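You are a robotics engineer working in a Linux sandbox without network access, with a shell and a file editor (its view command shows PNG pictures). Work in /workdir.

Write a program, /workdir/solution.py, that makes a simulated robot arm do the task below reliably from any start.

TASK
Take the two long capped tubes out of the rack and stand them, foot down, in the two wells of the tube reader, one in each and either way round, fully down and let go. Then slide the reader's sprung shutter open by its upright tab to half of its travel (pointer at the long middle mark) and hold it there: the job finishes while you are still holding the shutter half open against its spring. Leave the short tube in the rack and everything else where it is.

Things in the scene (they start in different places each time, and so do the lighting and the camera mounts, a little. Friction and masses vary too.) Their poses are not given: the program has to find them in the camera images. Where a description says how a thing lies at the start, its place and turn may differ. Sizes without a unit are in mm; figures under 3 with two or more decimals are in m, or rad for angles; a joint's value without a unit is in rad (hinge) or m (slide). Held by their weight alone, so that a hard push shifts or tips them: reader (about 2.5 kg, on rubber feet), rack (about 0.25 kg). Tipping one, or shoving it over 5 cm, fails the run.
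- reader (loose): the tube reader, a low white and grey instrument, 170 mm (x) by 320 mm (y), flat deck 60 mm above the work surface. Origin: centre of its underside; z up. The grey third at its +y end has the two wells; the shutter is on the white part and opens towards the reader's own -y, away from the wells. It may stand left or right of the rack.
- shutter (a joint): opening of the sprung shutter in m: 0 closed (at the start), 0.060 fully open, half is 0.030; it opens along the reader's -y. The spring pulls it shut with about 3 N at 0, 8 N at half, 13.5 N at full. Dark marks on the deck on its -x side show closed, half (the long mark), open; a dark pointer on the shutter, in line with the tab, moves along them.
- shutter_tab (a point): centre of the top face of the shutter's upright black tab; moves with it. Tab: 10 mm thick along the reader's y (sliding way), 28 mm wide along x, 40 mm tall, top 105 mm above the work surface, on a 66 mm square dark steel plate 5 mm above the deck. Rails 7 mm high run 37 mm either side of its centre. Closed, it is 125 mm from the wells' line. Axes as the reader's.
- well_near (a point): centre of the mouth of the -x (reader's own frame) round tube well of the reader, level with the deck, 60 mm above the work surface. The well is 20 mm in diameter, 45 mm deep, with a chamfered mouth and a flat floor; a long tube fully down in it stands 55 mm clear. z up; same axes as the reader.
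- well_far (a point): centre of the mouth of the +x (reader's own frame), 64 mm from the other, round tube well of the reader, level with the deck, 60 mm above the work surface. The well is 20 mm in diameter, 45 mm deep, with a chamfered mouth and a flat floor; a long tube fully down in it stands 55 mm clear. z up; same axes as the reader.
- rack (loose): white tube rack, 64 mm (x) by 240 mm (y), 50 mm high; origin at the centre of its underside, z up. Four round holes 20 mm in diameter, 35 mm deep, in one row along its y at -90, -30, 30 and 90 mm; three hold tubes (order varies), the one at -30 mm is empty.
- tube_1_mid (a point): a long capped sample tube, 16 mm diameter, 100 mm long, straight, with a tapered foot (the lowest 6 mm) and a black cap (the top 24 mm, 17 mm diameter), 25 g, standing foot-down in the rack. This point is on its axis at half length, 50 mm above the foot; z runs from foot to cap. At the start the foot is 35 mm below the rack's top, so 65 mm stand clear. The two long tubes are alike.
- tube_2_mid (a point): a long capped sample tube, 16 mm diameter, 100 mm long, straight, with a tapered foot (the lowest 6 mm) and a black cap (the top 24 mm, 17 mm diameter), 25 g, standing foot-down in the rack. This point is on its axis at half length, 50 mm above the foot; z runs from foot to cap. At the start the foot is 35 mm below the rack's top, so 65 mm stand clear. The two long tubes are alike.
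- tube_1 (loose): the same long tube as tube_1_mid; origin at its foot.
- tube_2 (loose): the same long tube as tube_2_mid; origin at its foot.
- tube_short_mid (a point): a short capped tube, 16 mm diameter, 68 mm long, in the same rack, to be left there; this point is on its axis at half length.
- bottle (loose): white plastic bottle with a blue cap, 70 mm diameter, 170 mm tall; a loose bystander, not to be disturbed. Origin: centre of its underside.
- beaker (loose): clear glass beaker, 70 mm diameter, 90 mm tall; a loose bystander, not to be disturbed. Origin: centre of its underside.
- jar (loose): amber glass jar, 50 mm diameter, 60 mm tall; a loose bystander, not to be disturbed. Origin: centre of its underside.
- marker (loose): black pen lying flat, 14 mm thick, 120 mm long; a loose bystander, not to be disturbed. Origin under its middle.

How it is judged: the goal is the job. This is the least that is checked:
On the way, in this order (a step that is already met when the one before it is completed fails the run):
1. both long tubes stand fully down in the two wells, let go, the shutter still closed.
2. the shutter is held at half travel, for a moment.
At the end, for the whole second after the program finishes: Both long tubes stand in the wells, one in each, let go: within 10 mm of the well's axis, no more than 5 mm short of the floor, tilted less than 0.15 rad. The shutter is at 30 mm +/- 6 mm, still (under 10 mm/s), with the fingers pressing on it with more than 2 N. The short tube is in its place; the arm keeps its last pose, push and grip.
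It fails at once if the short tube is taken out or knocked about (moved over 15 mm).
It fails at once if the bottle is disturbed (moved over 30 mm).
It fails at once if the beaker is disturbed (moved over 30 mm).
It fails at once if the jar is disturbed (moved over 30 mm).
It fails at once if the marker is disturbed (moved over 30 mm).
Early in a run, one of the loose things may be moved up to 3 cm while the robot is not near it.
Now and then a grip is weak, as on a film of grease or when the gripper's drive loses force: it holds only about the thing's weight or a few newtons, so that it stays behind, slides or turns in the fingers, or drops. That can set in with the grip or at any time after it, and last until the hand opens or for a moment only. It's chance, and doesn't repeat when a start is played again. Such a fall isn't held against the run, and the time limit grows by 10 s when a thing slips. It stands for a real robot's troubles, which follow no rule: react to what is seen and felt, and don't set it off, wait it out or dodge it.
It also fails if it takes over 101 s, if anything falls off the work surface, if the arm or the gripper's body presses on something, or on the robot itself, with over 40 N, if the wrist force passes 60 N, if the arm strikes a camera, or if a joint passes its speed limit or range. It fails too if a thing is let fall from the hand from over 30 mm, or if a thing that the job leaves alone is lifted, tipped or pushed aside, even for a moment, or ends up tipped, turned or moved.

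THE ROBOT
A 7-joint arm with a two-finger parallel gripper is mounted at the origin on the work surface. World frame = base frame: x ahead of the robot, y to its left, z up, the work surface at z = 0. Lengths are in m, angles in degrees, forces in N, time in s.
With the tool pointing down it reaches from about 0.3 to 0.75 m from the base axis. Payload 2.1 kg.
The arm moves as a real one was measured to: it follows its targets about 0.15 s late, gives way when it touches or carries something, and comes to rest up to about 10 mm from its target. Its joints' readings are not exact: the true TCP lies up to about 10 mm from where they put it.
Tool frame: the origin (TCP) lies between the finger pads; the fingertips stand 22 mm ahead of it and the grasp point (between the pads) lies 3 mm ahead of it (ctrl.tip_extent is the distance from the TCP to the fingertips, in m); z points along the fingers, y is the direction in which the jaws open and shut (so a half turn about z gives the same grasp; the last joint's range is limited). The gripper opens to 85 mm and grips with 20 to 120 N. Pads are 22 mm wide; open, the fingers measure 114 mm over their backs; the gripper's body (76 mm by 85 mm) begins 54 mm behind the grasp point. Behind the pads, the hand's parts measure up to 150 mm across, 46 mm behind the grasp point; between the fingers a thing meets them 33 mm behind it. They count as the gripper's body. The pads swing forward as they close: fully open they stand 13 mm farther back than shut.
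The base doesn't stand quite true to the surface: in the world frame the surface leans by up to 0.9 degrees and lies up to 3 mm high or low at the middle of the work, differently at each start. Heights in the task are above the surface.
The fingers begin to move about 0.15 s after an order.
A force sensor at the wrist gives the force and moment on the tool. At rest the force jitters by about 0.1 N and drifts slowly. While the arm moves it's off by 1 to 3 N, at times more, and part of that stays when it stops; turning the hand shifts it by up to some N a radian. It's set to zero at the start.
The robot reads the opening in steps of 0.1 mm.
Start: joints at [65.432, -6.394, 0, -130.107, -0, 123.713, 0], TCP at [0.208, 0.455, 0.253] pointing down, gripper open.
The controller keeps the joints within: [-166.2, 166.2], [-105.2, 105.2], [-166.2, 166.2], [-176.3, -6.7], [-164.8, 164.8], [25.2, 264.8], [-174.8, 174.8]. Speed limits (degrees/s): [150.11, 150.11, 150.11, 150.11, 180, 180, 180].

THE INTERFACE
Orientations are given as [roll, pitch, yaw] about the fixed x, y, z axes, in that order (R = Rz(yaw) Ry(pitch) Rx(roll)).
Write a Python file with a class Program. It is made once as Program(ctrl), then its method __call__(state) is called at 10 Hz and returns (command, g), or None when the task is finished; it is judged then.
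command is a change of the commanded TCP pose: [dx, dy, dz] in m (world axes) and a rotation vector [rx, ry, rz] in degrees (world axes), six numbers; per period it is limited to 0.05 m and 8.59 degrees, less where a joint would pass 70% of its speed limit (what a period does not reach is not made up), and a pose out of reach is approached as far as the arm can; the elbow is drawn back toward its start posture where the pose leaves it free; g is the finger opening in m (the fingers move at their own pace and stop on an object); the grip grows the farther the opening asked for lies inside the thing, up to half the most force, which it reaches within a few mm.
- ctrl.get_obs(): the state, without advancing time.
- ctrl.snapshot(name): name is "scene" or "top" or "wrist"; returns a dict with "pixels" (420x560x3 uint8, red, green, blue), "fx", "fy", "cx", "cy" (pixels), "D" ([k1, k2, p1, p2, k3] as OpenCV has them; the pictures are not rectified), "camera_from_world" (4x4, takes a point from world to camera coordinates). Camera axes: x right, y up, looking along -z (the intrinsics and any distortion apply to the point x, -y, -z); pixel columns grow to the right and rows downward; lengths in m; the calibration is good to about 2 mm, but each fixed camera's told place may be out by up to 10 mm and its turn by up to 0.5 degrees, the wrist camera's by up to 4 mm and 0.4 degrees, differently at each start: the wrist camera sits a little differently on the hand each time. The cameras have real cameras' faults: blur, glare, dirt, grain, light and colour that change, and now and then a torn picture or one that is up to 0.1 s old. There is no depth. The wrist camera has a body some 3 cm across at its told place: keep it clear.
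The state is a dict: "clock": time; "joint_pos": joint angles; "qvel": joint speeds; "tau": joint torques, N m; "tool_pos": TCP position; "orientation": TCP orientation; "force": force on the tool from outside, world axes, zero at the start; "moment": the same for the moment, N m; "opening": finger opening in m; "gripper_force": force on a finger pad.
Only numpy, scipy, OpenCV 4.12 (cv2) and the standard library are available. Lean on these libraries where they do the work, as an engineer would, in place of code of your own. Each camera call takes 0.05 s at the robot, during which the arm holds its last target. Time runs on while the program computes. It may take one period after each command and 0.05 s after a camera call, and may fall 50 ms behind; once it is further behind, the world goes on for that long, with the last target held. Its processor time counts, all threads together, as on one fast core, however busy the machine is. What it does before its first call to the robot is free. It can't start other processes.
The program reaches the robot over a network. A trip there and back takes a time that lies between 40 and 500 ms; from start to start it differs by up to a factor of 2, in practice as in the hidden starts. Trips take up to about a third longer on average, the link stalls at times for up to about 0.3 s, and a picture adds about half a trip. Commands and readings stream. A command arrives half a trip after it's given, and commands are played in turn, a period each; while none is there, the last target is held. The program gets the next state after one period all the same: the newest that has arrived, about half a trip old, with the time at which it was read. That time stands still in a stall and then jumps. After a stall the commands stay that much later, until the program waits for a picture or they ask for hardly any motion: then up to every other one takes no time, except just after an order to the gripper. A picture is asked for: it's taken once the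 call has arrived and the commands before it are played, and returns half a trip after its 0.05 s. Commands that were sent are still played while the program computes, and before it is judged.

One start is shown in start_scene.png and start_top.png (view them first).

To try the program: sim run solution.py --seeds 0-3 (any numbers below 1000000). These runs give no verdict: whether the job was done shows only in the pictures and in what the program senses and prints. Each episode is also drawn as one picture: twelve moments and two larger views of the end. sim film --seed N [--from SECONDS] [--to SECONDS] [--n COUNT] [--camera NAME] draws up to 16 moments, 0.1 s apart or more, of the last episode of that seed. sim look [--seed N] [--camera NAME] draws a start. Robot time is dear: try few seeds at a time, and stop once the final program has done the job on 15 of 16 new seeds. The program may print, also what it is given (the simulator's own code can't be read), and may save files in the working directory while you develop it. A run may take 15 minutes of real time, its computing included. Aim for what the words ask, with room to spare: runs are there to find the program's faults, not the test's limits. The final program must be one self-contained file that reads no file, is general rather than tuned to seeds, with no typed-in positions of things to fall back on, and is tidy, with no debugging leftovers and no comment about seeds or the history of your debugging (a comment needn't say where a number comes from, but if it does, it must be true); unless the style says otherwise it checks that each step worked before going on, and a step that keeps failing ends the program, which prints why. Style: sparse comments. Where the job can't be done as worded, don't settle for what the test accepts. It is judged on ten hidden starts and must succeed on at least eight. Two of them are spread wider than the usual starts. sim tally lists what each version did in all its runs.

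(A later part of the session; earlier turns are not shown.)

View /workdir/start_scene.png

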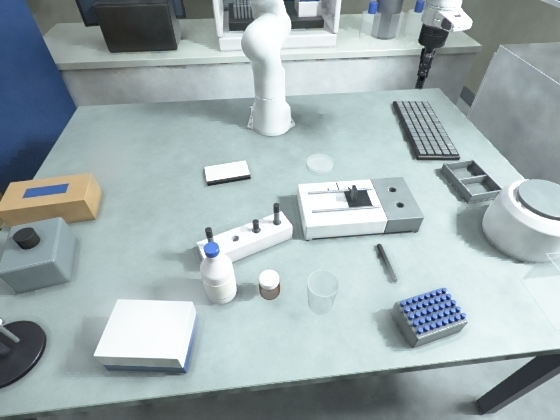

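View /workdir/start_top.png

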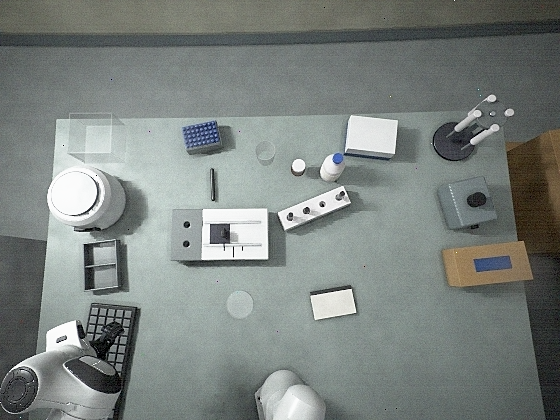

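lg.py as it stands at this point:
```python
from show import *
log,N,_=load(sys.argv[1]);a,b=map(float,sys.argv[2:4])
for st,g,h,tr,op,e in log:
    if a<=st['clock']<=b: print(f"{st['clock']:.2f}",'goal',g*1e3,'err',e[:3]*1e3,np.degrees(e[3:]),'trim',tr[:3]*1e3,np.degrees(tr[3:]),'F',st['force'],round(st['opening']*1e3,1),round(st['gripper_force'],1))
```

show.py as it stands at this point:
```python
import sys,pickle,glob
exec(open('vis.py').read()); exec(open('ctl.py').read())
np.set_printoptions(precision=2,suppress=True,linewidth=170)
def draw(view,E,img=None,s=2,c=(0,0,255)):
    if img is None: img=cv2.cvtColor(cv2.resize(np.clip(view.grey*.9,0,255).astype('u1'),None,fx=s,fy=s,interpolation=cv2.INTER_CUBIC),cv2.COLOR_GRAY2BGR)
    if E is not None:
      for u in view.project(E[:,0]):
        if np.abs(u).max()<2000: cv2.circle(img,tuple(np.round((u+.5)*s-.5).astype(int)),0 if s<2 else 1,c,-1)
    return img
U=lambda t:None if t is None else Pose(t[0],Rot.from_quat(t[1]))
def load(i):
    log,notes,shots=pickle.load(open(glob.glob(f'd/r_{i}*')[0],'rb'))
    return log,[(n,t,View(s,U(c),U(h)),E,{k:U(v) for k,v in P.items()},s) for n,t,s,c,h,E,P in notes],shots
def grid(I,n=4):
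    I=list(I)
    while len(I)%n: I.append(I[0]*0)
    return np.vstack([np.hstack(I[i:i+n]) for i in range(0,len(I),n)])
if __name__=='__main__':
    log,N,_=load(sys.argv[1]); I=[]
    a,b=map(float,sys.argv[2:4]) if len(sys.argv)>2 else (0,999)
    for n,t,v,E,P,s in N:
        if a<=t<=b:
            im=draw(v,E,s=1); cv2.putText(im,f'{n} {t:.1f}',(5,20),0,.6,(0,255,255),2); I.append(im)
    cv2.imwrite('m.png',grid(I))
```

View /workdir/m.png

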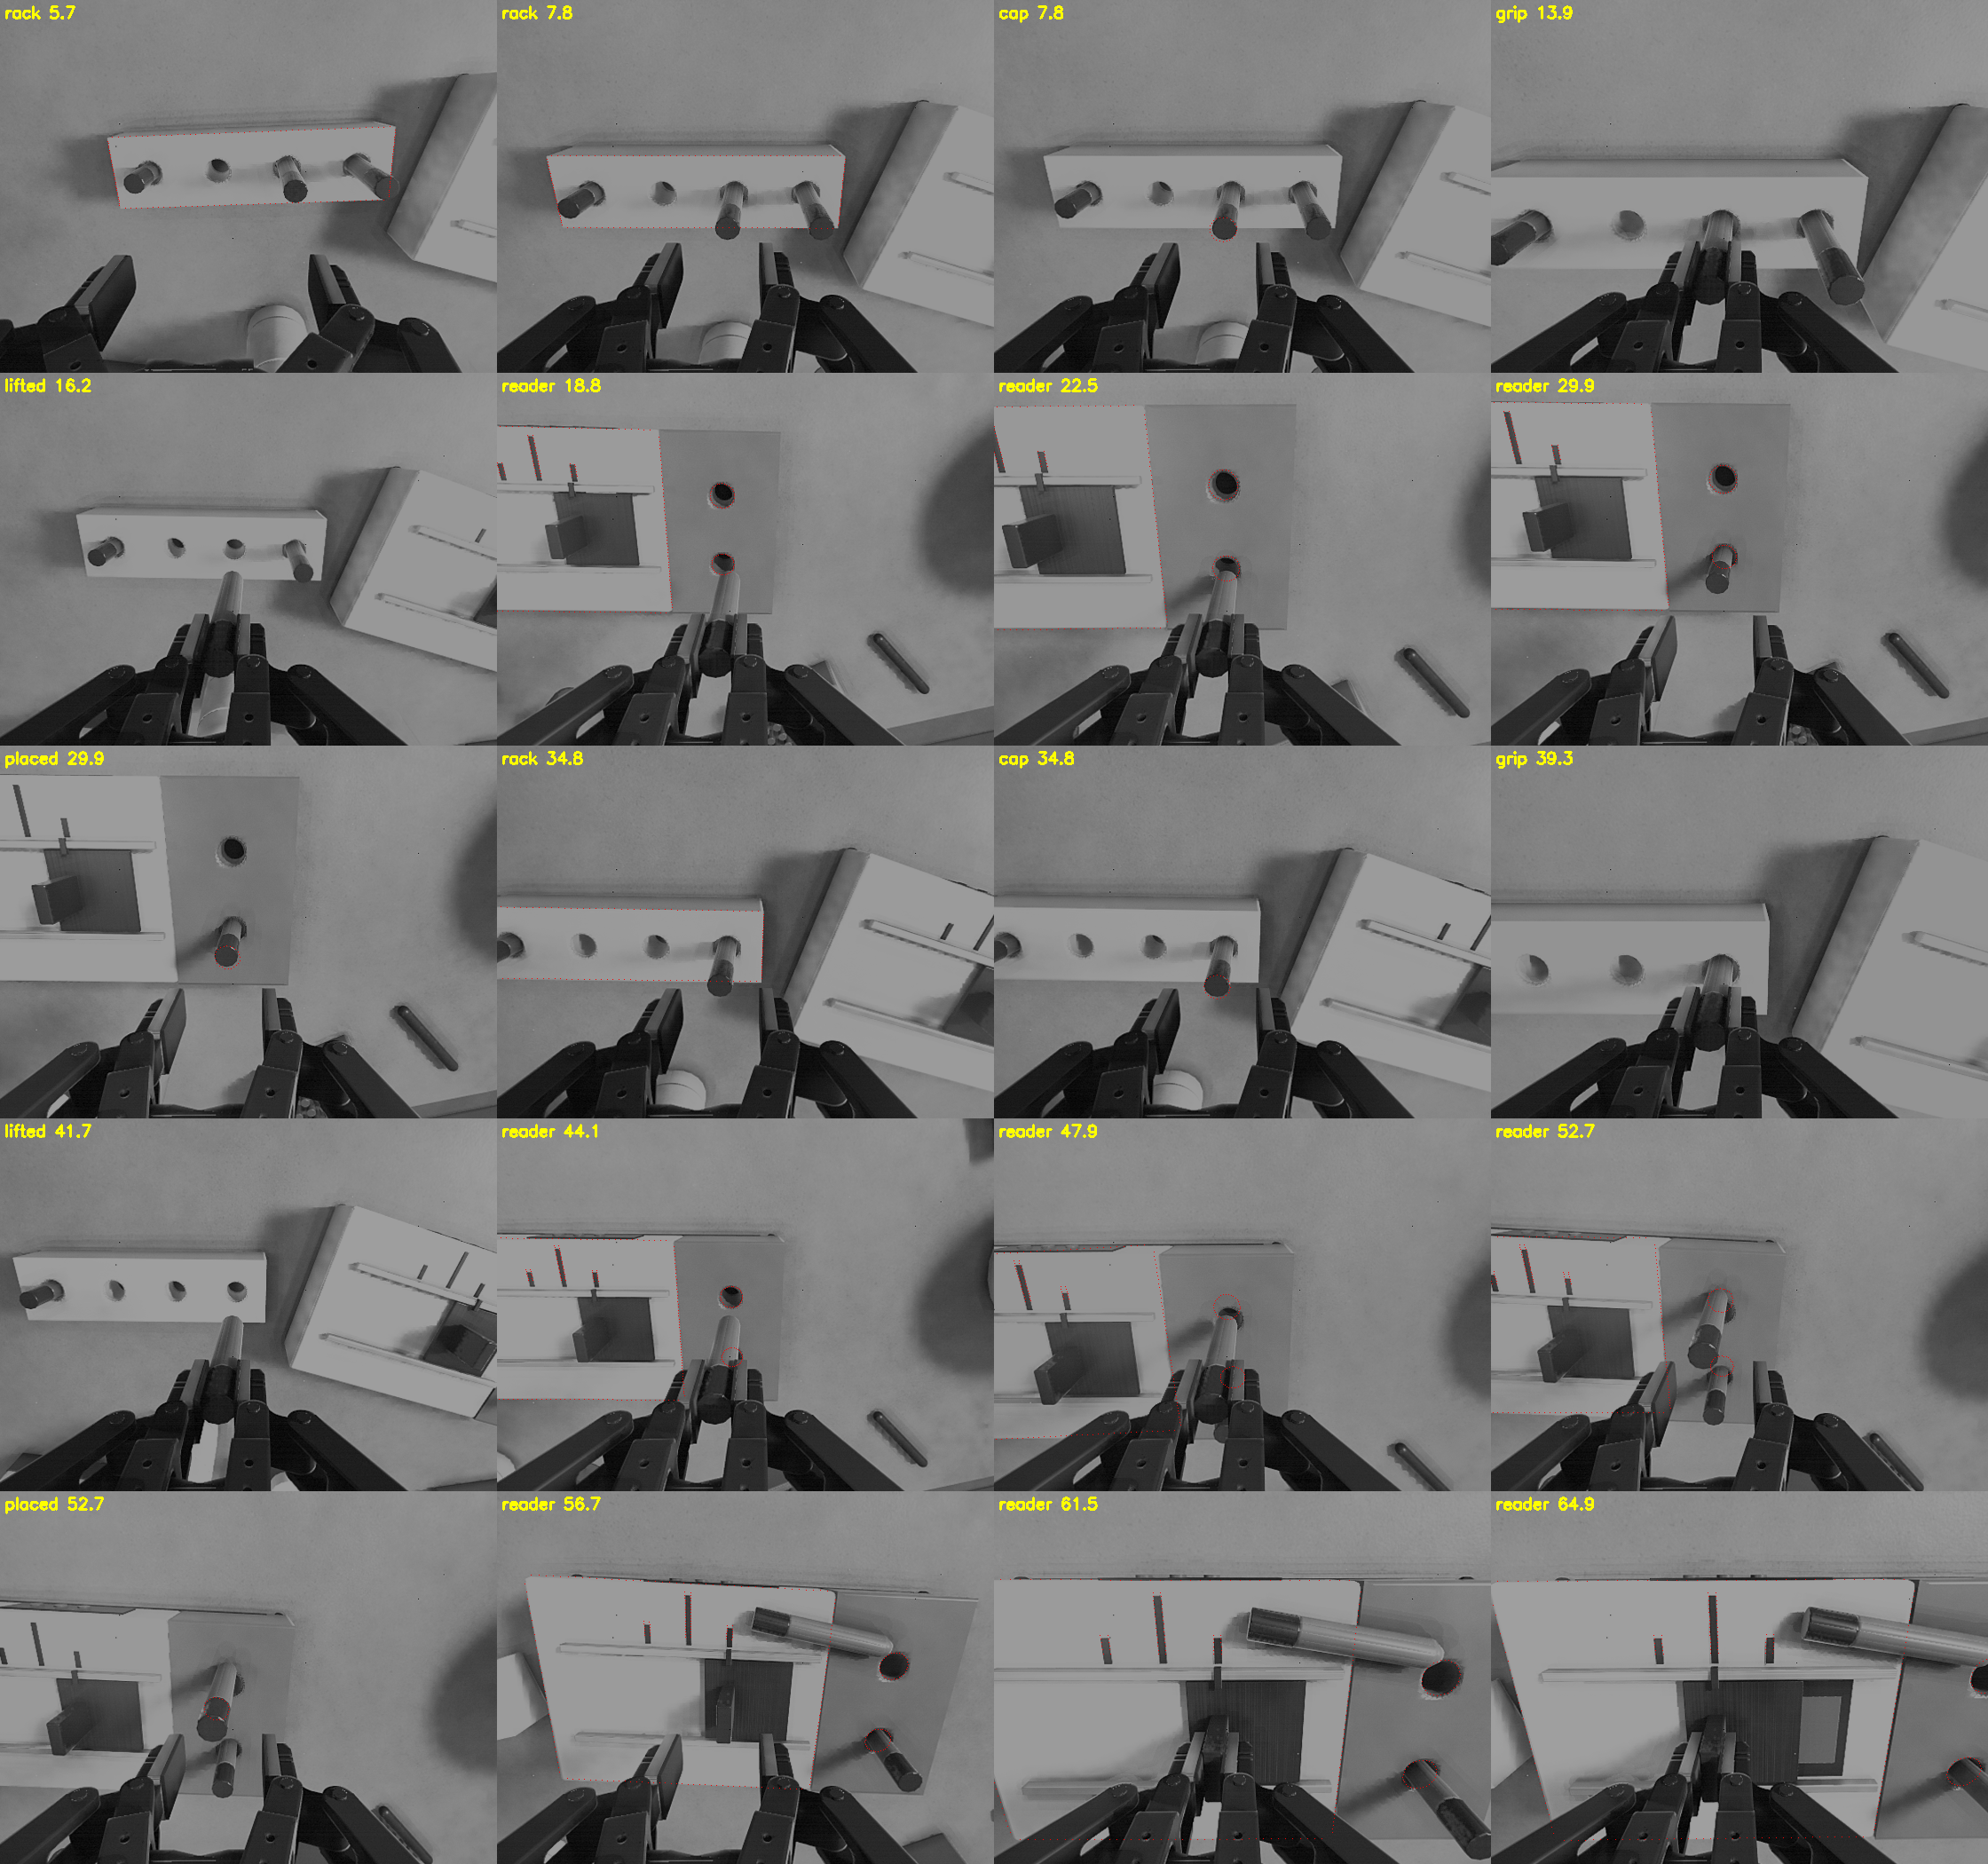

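```bash
cd /workdir; python3 lg.py 218165.49 22.5 27.2 | cut -c1-175; cat > fr.py <<'E'
from show import *
def jac(q):
    P=forward(q);J=[]
    for k in range(7):
        Q=forward(q+np.eye(7)[k]*.01); J.append(np.r_[Q.p-P.p,(Q.R*P.R.inv()).as_rotvec()]/.01)
    return np.array(J).T
for i in ('218165.49','218166.01'):
    log,N,_=load(i);A=[];b=[]
    t=np.array([l[0]['clock'] for l in log]);Q=np.array([l[0]['joint_pos'] for l in log]);V=np.array([l[0]['qvel'] for l in log])
    W=np.array([1,1,1,.2,.2,.2])*1e3
    for k in range(5,len(log)-3):
        st,g,h,tr,op,e=log[k]
        if np.linalg.norm(st['force'])>2.5 or np.ptp(np.diff(t[k-4:k+2]))>.08 or np.abs(V[k]).max()<1.5 or np.abs(V[k]).max()>25: continue
        J=jac(Q[k]); acc=(V[k+1]-V[k-1])/(t[k+1]-t[k-1])
        s=np.tanh(V[k]/.4)
        A.append(np.c_[J*s,J*V[k],J@acc]*W[:,None]); b.append((e+tr)*W)
    A=np.concatenate(A);b=np.concatenate(b)
    r=least_squares(lambda x:A@x-b,np.zeros(15),loss='soft_l1');print(r.x,(r.fun.reshape(-1,6)).std(0),len(b)/6)
log,N,_=load('218166.01');I=[]
for n,t,v,E,P,s in N:
    if n in('lifted',) or (n=='reader' and t<49 and t>18 and abs(t-30)>1): I.append(cv2.resize(s['pixels'][170:370,190:320,::-1],None,fx=3,fy=3,interpolation=cv2.INTER_CUBIC))
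log,N,_=load('218165.49')
for n,t,v,E,P,s in N:
    if n in('lifted',) or (n=='reader' and t<49 and t>17 and abs(t-28.3)>1): I.append(cv2.resize(s['pixels'][170:370,190:320,::-1],None,fx=3,fy=3,interpolation=cv2.INTER_CUBIC))
cv2.imwrite('m.png',grid(I,4))
E
python3 fr.py
```

View /workdir/m.png

```text
22.50 goal [617.49 -88.51 165.56] err [1.39 0.3  0.01] [ 0.26 -0.36  0.04] trim [-1.38  2.51  4.12] [ 1.13 -1.28  0.34] F [-0.68 -0.1  -0.04] 14.9 58.5
22.59 goal [617.49 -88.51 165.56] err [ 1.33  0.09 -0.07] [ 0.19 -0.34  0.08] trim [-1.04  2.54  4.1 ] [ 1.18 -1.36  0.36] F [-0.45  0.19  0.11] 14.9 58.5
22.69 goal [617.49 -88.51 165.56] err [ 1.21 -0.09 -0.16] [ 0.1  -0.3   0.15] trim [-0.74  2.51  4.06] [ 1.21 -1.44  0.4 ] F [-0.44 -0.1   0.12] 14.9 58.5
22.79 goal [617.47 -88.47 163.06] err [ 0.92 -0.17 -2.74] [ 0.03 -0.23  0.18] trim [-0.56  2.47  4.06] [ 1.21 -1.49  0.43] F [-0.42  0.07 -0.05] 14.9 58.5
22.90 goal [617.46 -88.44 160.56] err [ 0.55 -0.2  -5.35] [-0.05 -0.15  0.19] trim [-0.44  2.42  4.06] [ 1.2  -1.51  0.47] F [-0.24  0.12  0.06] 14.9 58.5
22.98 goal [617.45 -88.4  158.06] err [ 0.26 -0.19 -7.94] [-0.09 -0.08  0.18] trim [-0.38  2.36  4.06] [ 1.19 -1.53  0.51] F [-0.37  0.1   0.15] 14.9 58.5
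23.10 goal [617.43 -88.37 155.56] err [  0.07  -0.15 -10.21] [-0.13  0.    0.15] trim [-0.36  2.3   4.06] [ 1.16 -1.53  0.54] F [-0.7   0.37 -0.02] 14.9 58.5
23.20 goal [617.42 -88.34 153.06] err [  0.58  -0.17 -11.38] [-0.15  0.05  0.12] trim [-0.23  2.23  4.06] [ 1.13 -1.52  0.56] F [-0.02  0.27 -0.03] 14.9 58.5
23.30 goal [617.41 -88.3  150.56] err [  1.45  -0.25 -11.92] [-0.15  0.08  0.09] trim [0.07 2.15 4.05] [ 1.1  -1.5   0.58] F [-0.38  0.14  0.23] 14.9 58.5
23.39 goal [617.4  -88.27 148.06] err [  2.21  -0.33 -12.64] [-0.15  0.11  0.06] trim [0.53 2.05 4.05] [ 1.07 -1.48  0.59] F [-0.65 -0.1  -0.18] 14.9 58.5
23.50 goal [617.38 -88.23 145.56] err [  3.    -0.44 -13.27] [-0.14  0.16  0.04] trim [1.14 1.93 4.04] [ 1.04 -1.45  0.6 ] F [-0.56 -0.1  -0.29] 14.9 58.5
23.59 goal [617.37 -88.2  143.06] err [  3.59  -0.56 -14.34] [-0.14  0.2   0.02] trim [1.87 1.78 4.04] [ 1.02 -1.41  0.6 ] F [-0.6   0.11  0.04] 14.9 58.5
23.68 goal [617.36 -88.16 140.56] err [  4.08  -0.71 -15.44] [-0.13  0.23  0.01] trim [2.7  1.59 4.03] [ 0.99 -1.37  0.61] F [-0.46  0.18 -0.22] 14.9 58.5
23.78 goal [617.34 -88.13 138.06] err [  4.16  -0.82 -16.04] [-0.13  0.25  0.  ] trim [3.55 1.39 4.02] [ 0.96 -1.32  0.61] F [-0.39 -0.16  0.11] 14.9 58.5
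23.90 goal [617.33 -88.1  135.56] err [  3.76  -0.84 -15.6 ] [-0.12  0.24 -0.  ] trim [4.32 1.18 4.02] [ 0.94 -1.27  0.61] F [-0.59 -0.05  0.09] 14.9 58.5
23.99 goal [617.32 -88.06 133.06] err [  3.42  -0.8  -15.44] [-0.12  0.23 -0.01] trim [5.02 0.97 4.01] [ 0.92 -1.22  0.61] F [-0.22  0.87 -0.06] 14.9 58.5
24.10 goal [617.31 -88.03 130.56] err [  2.71  -0.74 -15.04] [-0.1   0.29 -0.01] trim [5.02 0.97 4.01] [ 0.92 -1.22  0.61] F [-0.42 -0.18  0.44] 14.9 58.5
24.19 goal [617.29 -87.99 128.06] err [  1.99  -0.79 -15.63] [-0.09  0.39 -0.03] trim [5.02 0.97 4.01] [ 0.92 -1.22  0.61] F [-0.17  0.08  0.7 ] 14.9 58.5
24.29 goal [617.28 -87.96 125.56] err [  1.81  -0.81 -15.63] [-0.09  0.35 -0.03] trim [5.02 0.97 4.01] [ 0.92 -1.22  0.61] F [0.19 0.09 0.38] 14.9 58.5
24.40 goal [617.27 -87.93 123.06] err [  1.64  -0.71 -15.21] [-0.09  0.31 -0.03] trim [5.02 0.97 4.01] [ 0.92 -1.22  0.61] F [-0.23  0.1  -0.39] 14.9 58.5
24.49 goal [617.25 -87.89 120.56] err [  1.52  -0.63 -15.27] [-0.09  0.27 -0.02] trim [5.02 0.97 4.01] [ 0.92 -1.22  0.61] F [ 0.29  0.27 -0.29] 14.9 58.5
24.59 goal [617.24 -87.86 118.06] err [  1.4   -0.56 -15.25] [-0.09  0.24 -0.02] trim [5.02 0.97 4.01] [ 0.92 -1.22  0.61] F [-0.37 -0.09 -0.21] 14.9 58.5
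24.68 goal [617.23 -87.82 115.56] err [  1.3   -0.5  -15.51] [-0.09  0.2  -0.02] trim [5.02 0.97 4.01] [ 0.92 -1.22  0.61] F [-0.22  0.32 -0.03] 14.9 58.5
24.80 goal [617.22 -87.79 113.06] err [  1.19  -0.45 -15.16] [-0.09  0.16 -0.02] trim [5.02 0.97 4.01] [ 0.92 -1.22  0.61] F [-0.37  0.16 -0.33] 14.9 58.5
24.90 goal [617.2  -87.76 110.57] err [  1.09  -0.39 -15.18] [-0.1   0.13 -0.01] trim [5.02 0.97 4.01] [ 0.92 -1.22  0.61] F [-0.16 -0.06 -0.38] 14.9 58.5
25.00 goal [617.19 -87.72 108.07] err [  0.96  -0.35 -15.17] [-0.1   0.1  -0.01] trim [5.02 0.97 4.01] [ 0.92 -1.22  0.61] F [-0.07 -0.19 -0.24] 14.9 58.5
25.10 goal [617.18 -87.7  106.57] err [  0.81  -0.32 -14.18] [-0.1   0.09 -0.01] trim [5.02 0.97 4.01] [ 0.92 -1.22  0.61] F [0.05 0.01 0.11] 14.9 58.5
25.20 goal [617.18 -87.7  106.57] err [  0.65  -0.33 -11.7 ] [-0.1   0.07 -0.01] trim [5.02 0.97 4.01] [ 0.92 -1.22  0.61] F [-0.34  0.05  0.16] 14.9 58.5
25.30 goal [617.18 -87.7  106.57] err [ 0.5  -0.34 -9.25] [-0.1   0.06 -0.01] trim [5.02 0.97 4.01] [ 0.92 -1.22  0.61] F [-0.28  0.15  0.11] 14.9 58.5
25.40 goal [617.18 -87.7  106.57] err [ 0.36 -0.35 -6.9 ] [-0.1   0.05 -0.01] trim [5.02 0.97 4.01] [ 0.92 -1.22  0.61] F [-0.64 -0.08 -0.08] 14.9 58.5
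25.48 goal [617.18 -87.7  106.57] err [ 0.25 -0.36 -5.46] [-0.1   0.05 -0.01] trim [5.02 0.97 4.01] [ 0.92 -1.22  0.61] F [-0.5  -0.1  -0.46] 14.9 58.5
25.60 goal [617.18 -87.7  106.57] err [ 0.12 -0.4  -4.92] [-0.1   0.07 -0.02] trim [5.01 0.99 2.54] [ 0.92 -1.22  0.61] F [-0.47  0.05 -0.16] 14.9 58.5
25.69 goal [617.18 -87.7  106.57] err [-0.   -0.44 -4.95] [-0.1   0.1  -0.02] trim [5.01 1.01 1.05] [ 0.92 -1.22  0.61] F [-0.3   0.06 -0.25] 14.9 58.5
25.79 goal [617.18 -87.7  106.57] err [-0.06 -0.5  -4.97] [-0.1   0.11 -0.02] trim [ 5.    1.03 -0.43] [ 0.92 -1.22  0.61] F [-0.35  0.02 -0.28] 14.9 58.5
25.88 goal [617.18 -87.7  106.57] err [-0.06 -0.54 -4.97] [-0.11  0.11 -0.03] trim [ 4.99  1.06 -1.92] [ 0.92 -1.22  0.61] F [-0.27  0.18 -0.18] 14.9 58.5
25.99 goal [617.18 -87.7  106.57] err [-0.01 -0.56 -4.6 ] [-0.11  0.09 -0.03] trim [ 4.98  1.07 -3.3 ] [ 0.92 -1.22  0.61] F [-0.38 -0.11  0.07] 14.9 58.5
26.10 goal [617.18 -87.7  106.57] err [ 0.01 -0.54 -3.26] [-0.12  0.07 -0.02] trim [ 4.98  1.07 -3.3 ] [ 0.92 -1.22  0.61] F [-0.08 -0.1  -0.13] 14.9 58.5
26.19 goal [617.18 -87.7  106.57] err [-0.01 -0.51 -1.58] [-0.12  0.05 -0.02] trim [ 4.98  1.07 -3.3 ] [ 0.92 -1.22  0.61] F [-0.56  0.07 -0.33] 14.9 58.5
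26.28 goal [617.18 -87.7  106.57] err [-0.06 -0.48  0.13] [-0.12  0.04 -0.02] trim [ 4.98  1.07 -3.3 ] [ 0.92 -1.22  0.61] F [-0.31 -0.2  -0.33] 14.9 58.5
26.39 goal [617.18 -87.7  106.57] err [-0.4  -0.48  0.86] [-0.11  0.1  -0.02] trim [ 4.98  1.07 -3.3 ] [ 0.92 -1.22  0.61] F [-1.1   0.01  2.81] 14.9 58.7
26.50 goal [617.18 -87.7  106.57] err [-0.41 -0.47  0.85] [-0.11  0.11 -0.02] trim [ 4.98  1.07 -3.3 ] [ 0.92 -1.22  0.61] F [-0.97  0.05  2.22] 14.9 58.7
26.60 goal [617.18 -87.7  106.57] err [-0.41 -0.47  0.86] [-0.11  0.11 -0.02] trim [ 4.98  1.07 -3.3 ] [ 0.92 -1.22  0.61] F [-0.95 -0.    2.23] 14.9 58.7
26.70 goal [617.18 -87.7  106.57] err [-0.42 -0.47  0.85] [-0.11  0.11 -0.02] trim [ 4.98  1.07 -3.3 ] [ 0.92 -1.22  0.61] F [-0.93 -0.06  2.21] 14.9 58.7
26.80 goal [617.18 -87.7  106.57] err [-0.42 -0.47  0.85] [-0.11  0.11 -0.02] trim [ 4.98  1.07 -3.3 ] [ 0.92 -1.22  0.61] F [-0.57 -0.2   0.44] 15.4 31.6
26.80 goal [617.18 -87.7  106.57] err [-0.42 -0.47  0.85] [-0.11  0.11 -0.02] trim [ 4.98  1.07 -3.3 ] [ 0.92 -1.22  0.61] F [-0.57 -0.2   0.44] 15.4 31.6
26.99 goal [617.2  -87.75 110.3 ] err [-0.36 -0.66  4.92] [-0.12  0.09 -0.02] trim [ 4.86  1.05 -3.22] [ 0.89 -1.19  0.59] F [-0.39  0.06  0.  ] 39.9 0.0
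27.08 goal [617.25 -87.89 120.16] err [-0.33 -0.8  14.76] [-0.13  0.1  -0.02] trim [ 4.53  0.98 -3.  ] [ 0.83 -1.11  0.55] F [-0.4  -0.14 -0.03] 40.0 0.0
27.19 goal [617.32 -88.08 134.09] err [-0.26 -0.97 28.7 ] [-0.13  0.1  -0.02] trim [ 4.07  0.88 -2.69] [ 0.75 -1.    0.49] F [-0.39 -0.03  0.01] 40.0 0.0
[0.1  0.51 0.1  0.27 1.16 1.28 0.85 0.3  0.25 0.34 0.3  0.16 0.29 0.33 0.03] [4.9  4.72 8.97 2.03 2.52 2.68] 209.0
[-0.07  0.56 -0.04  0.25  0.86  1.    0.95  0.3   0.23  0.26  0.29  0.29  0.3   0.3   0.04] [5.45 6.05 8.05 2.41 2.73 2.97] 219.0
```

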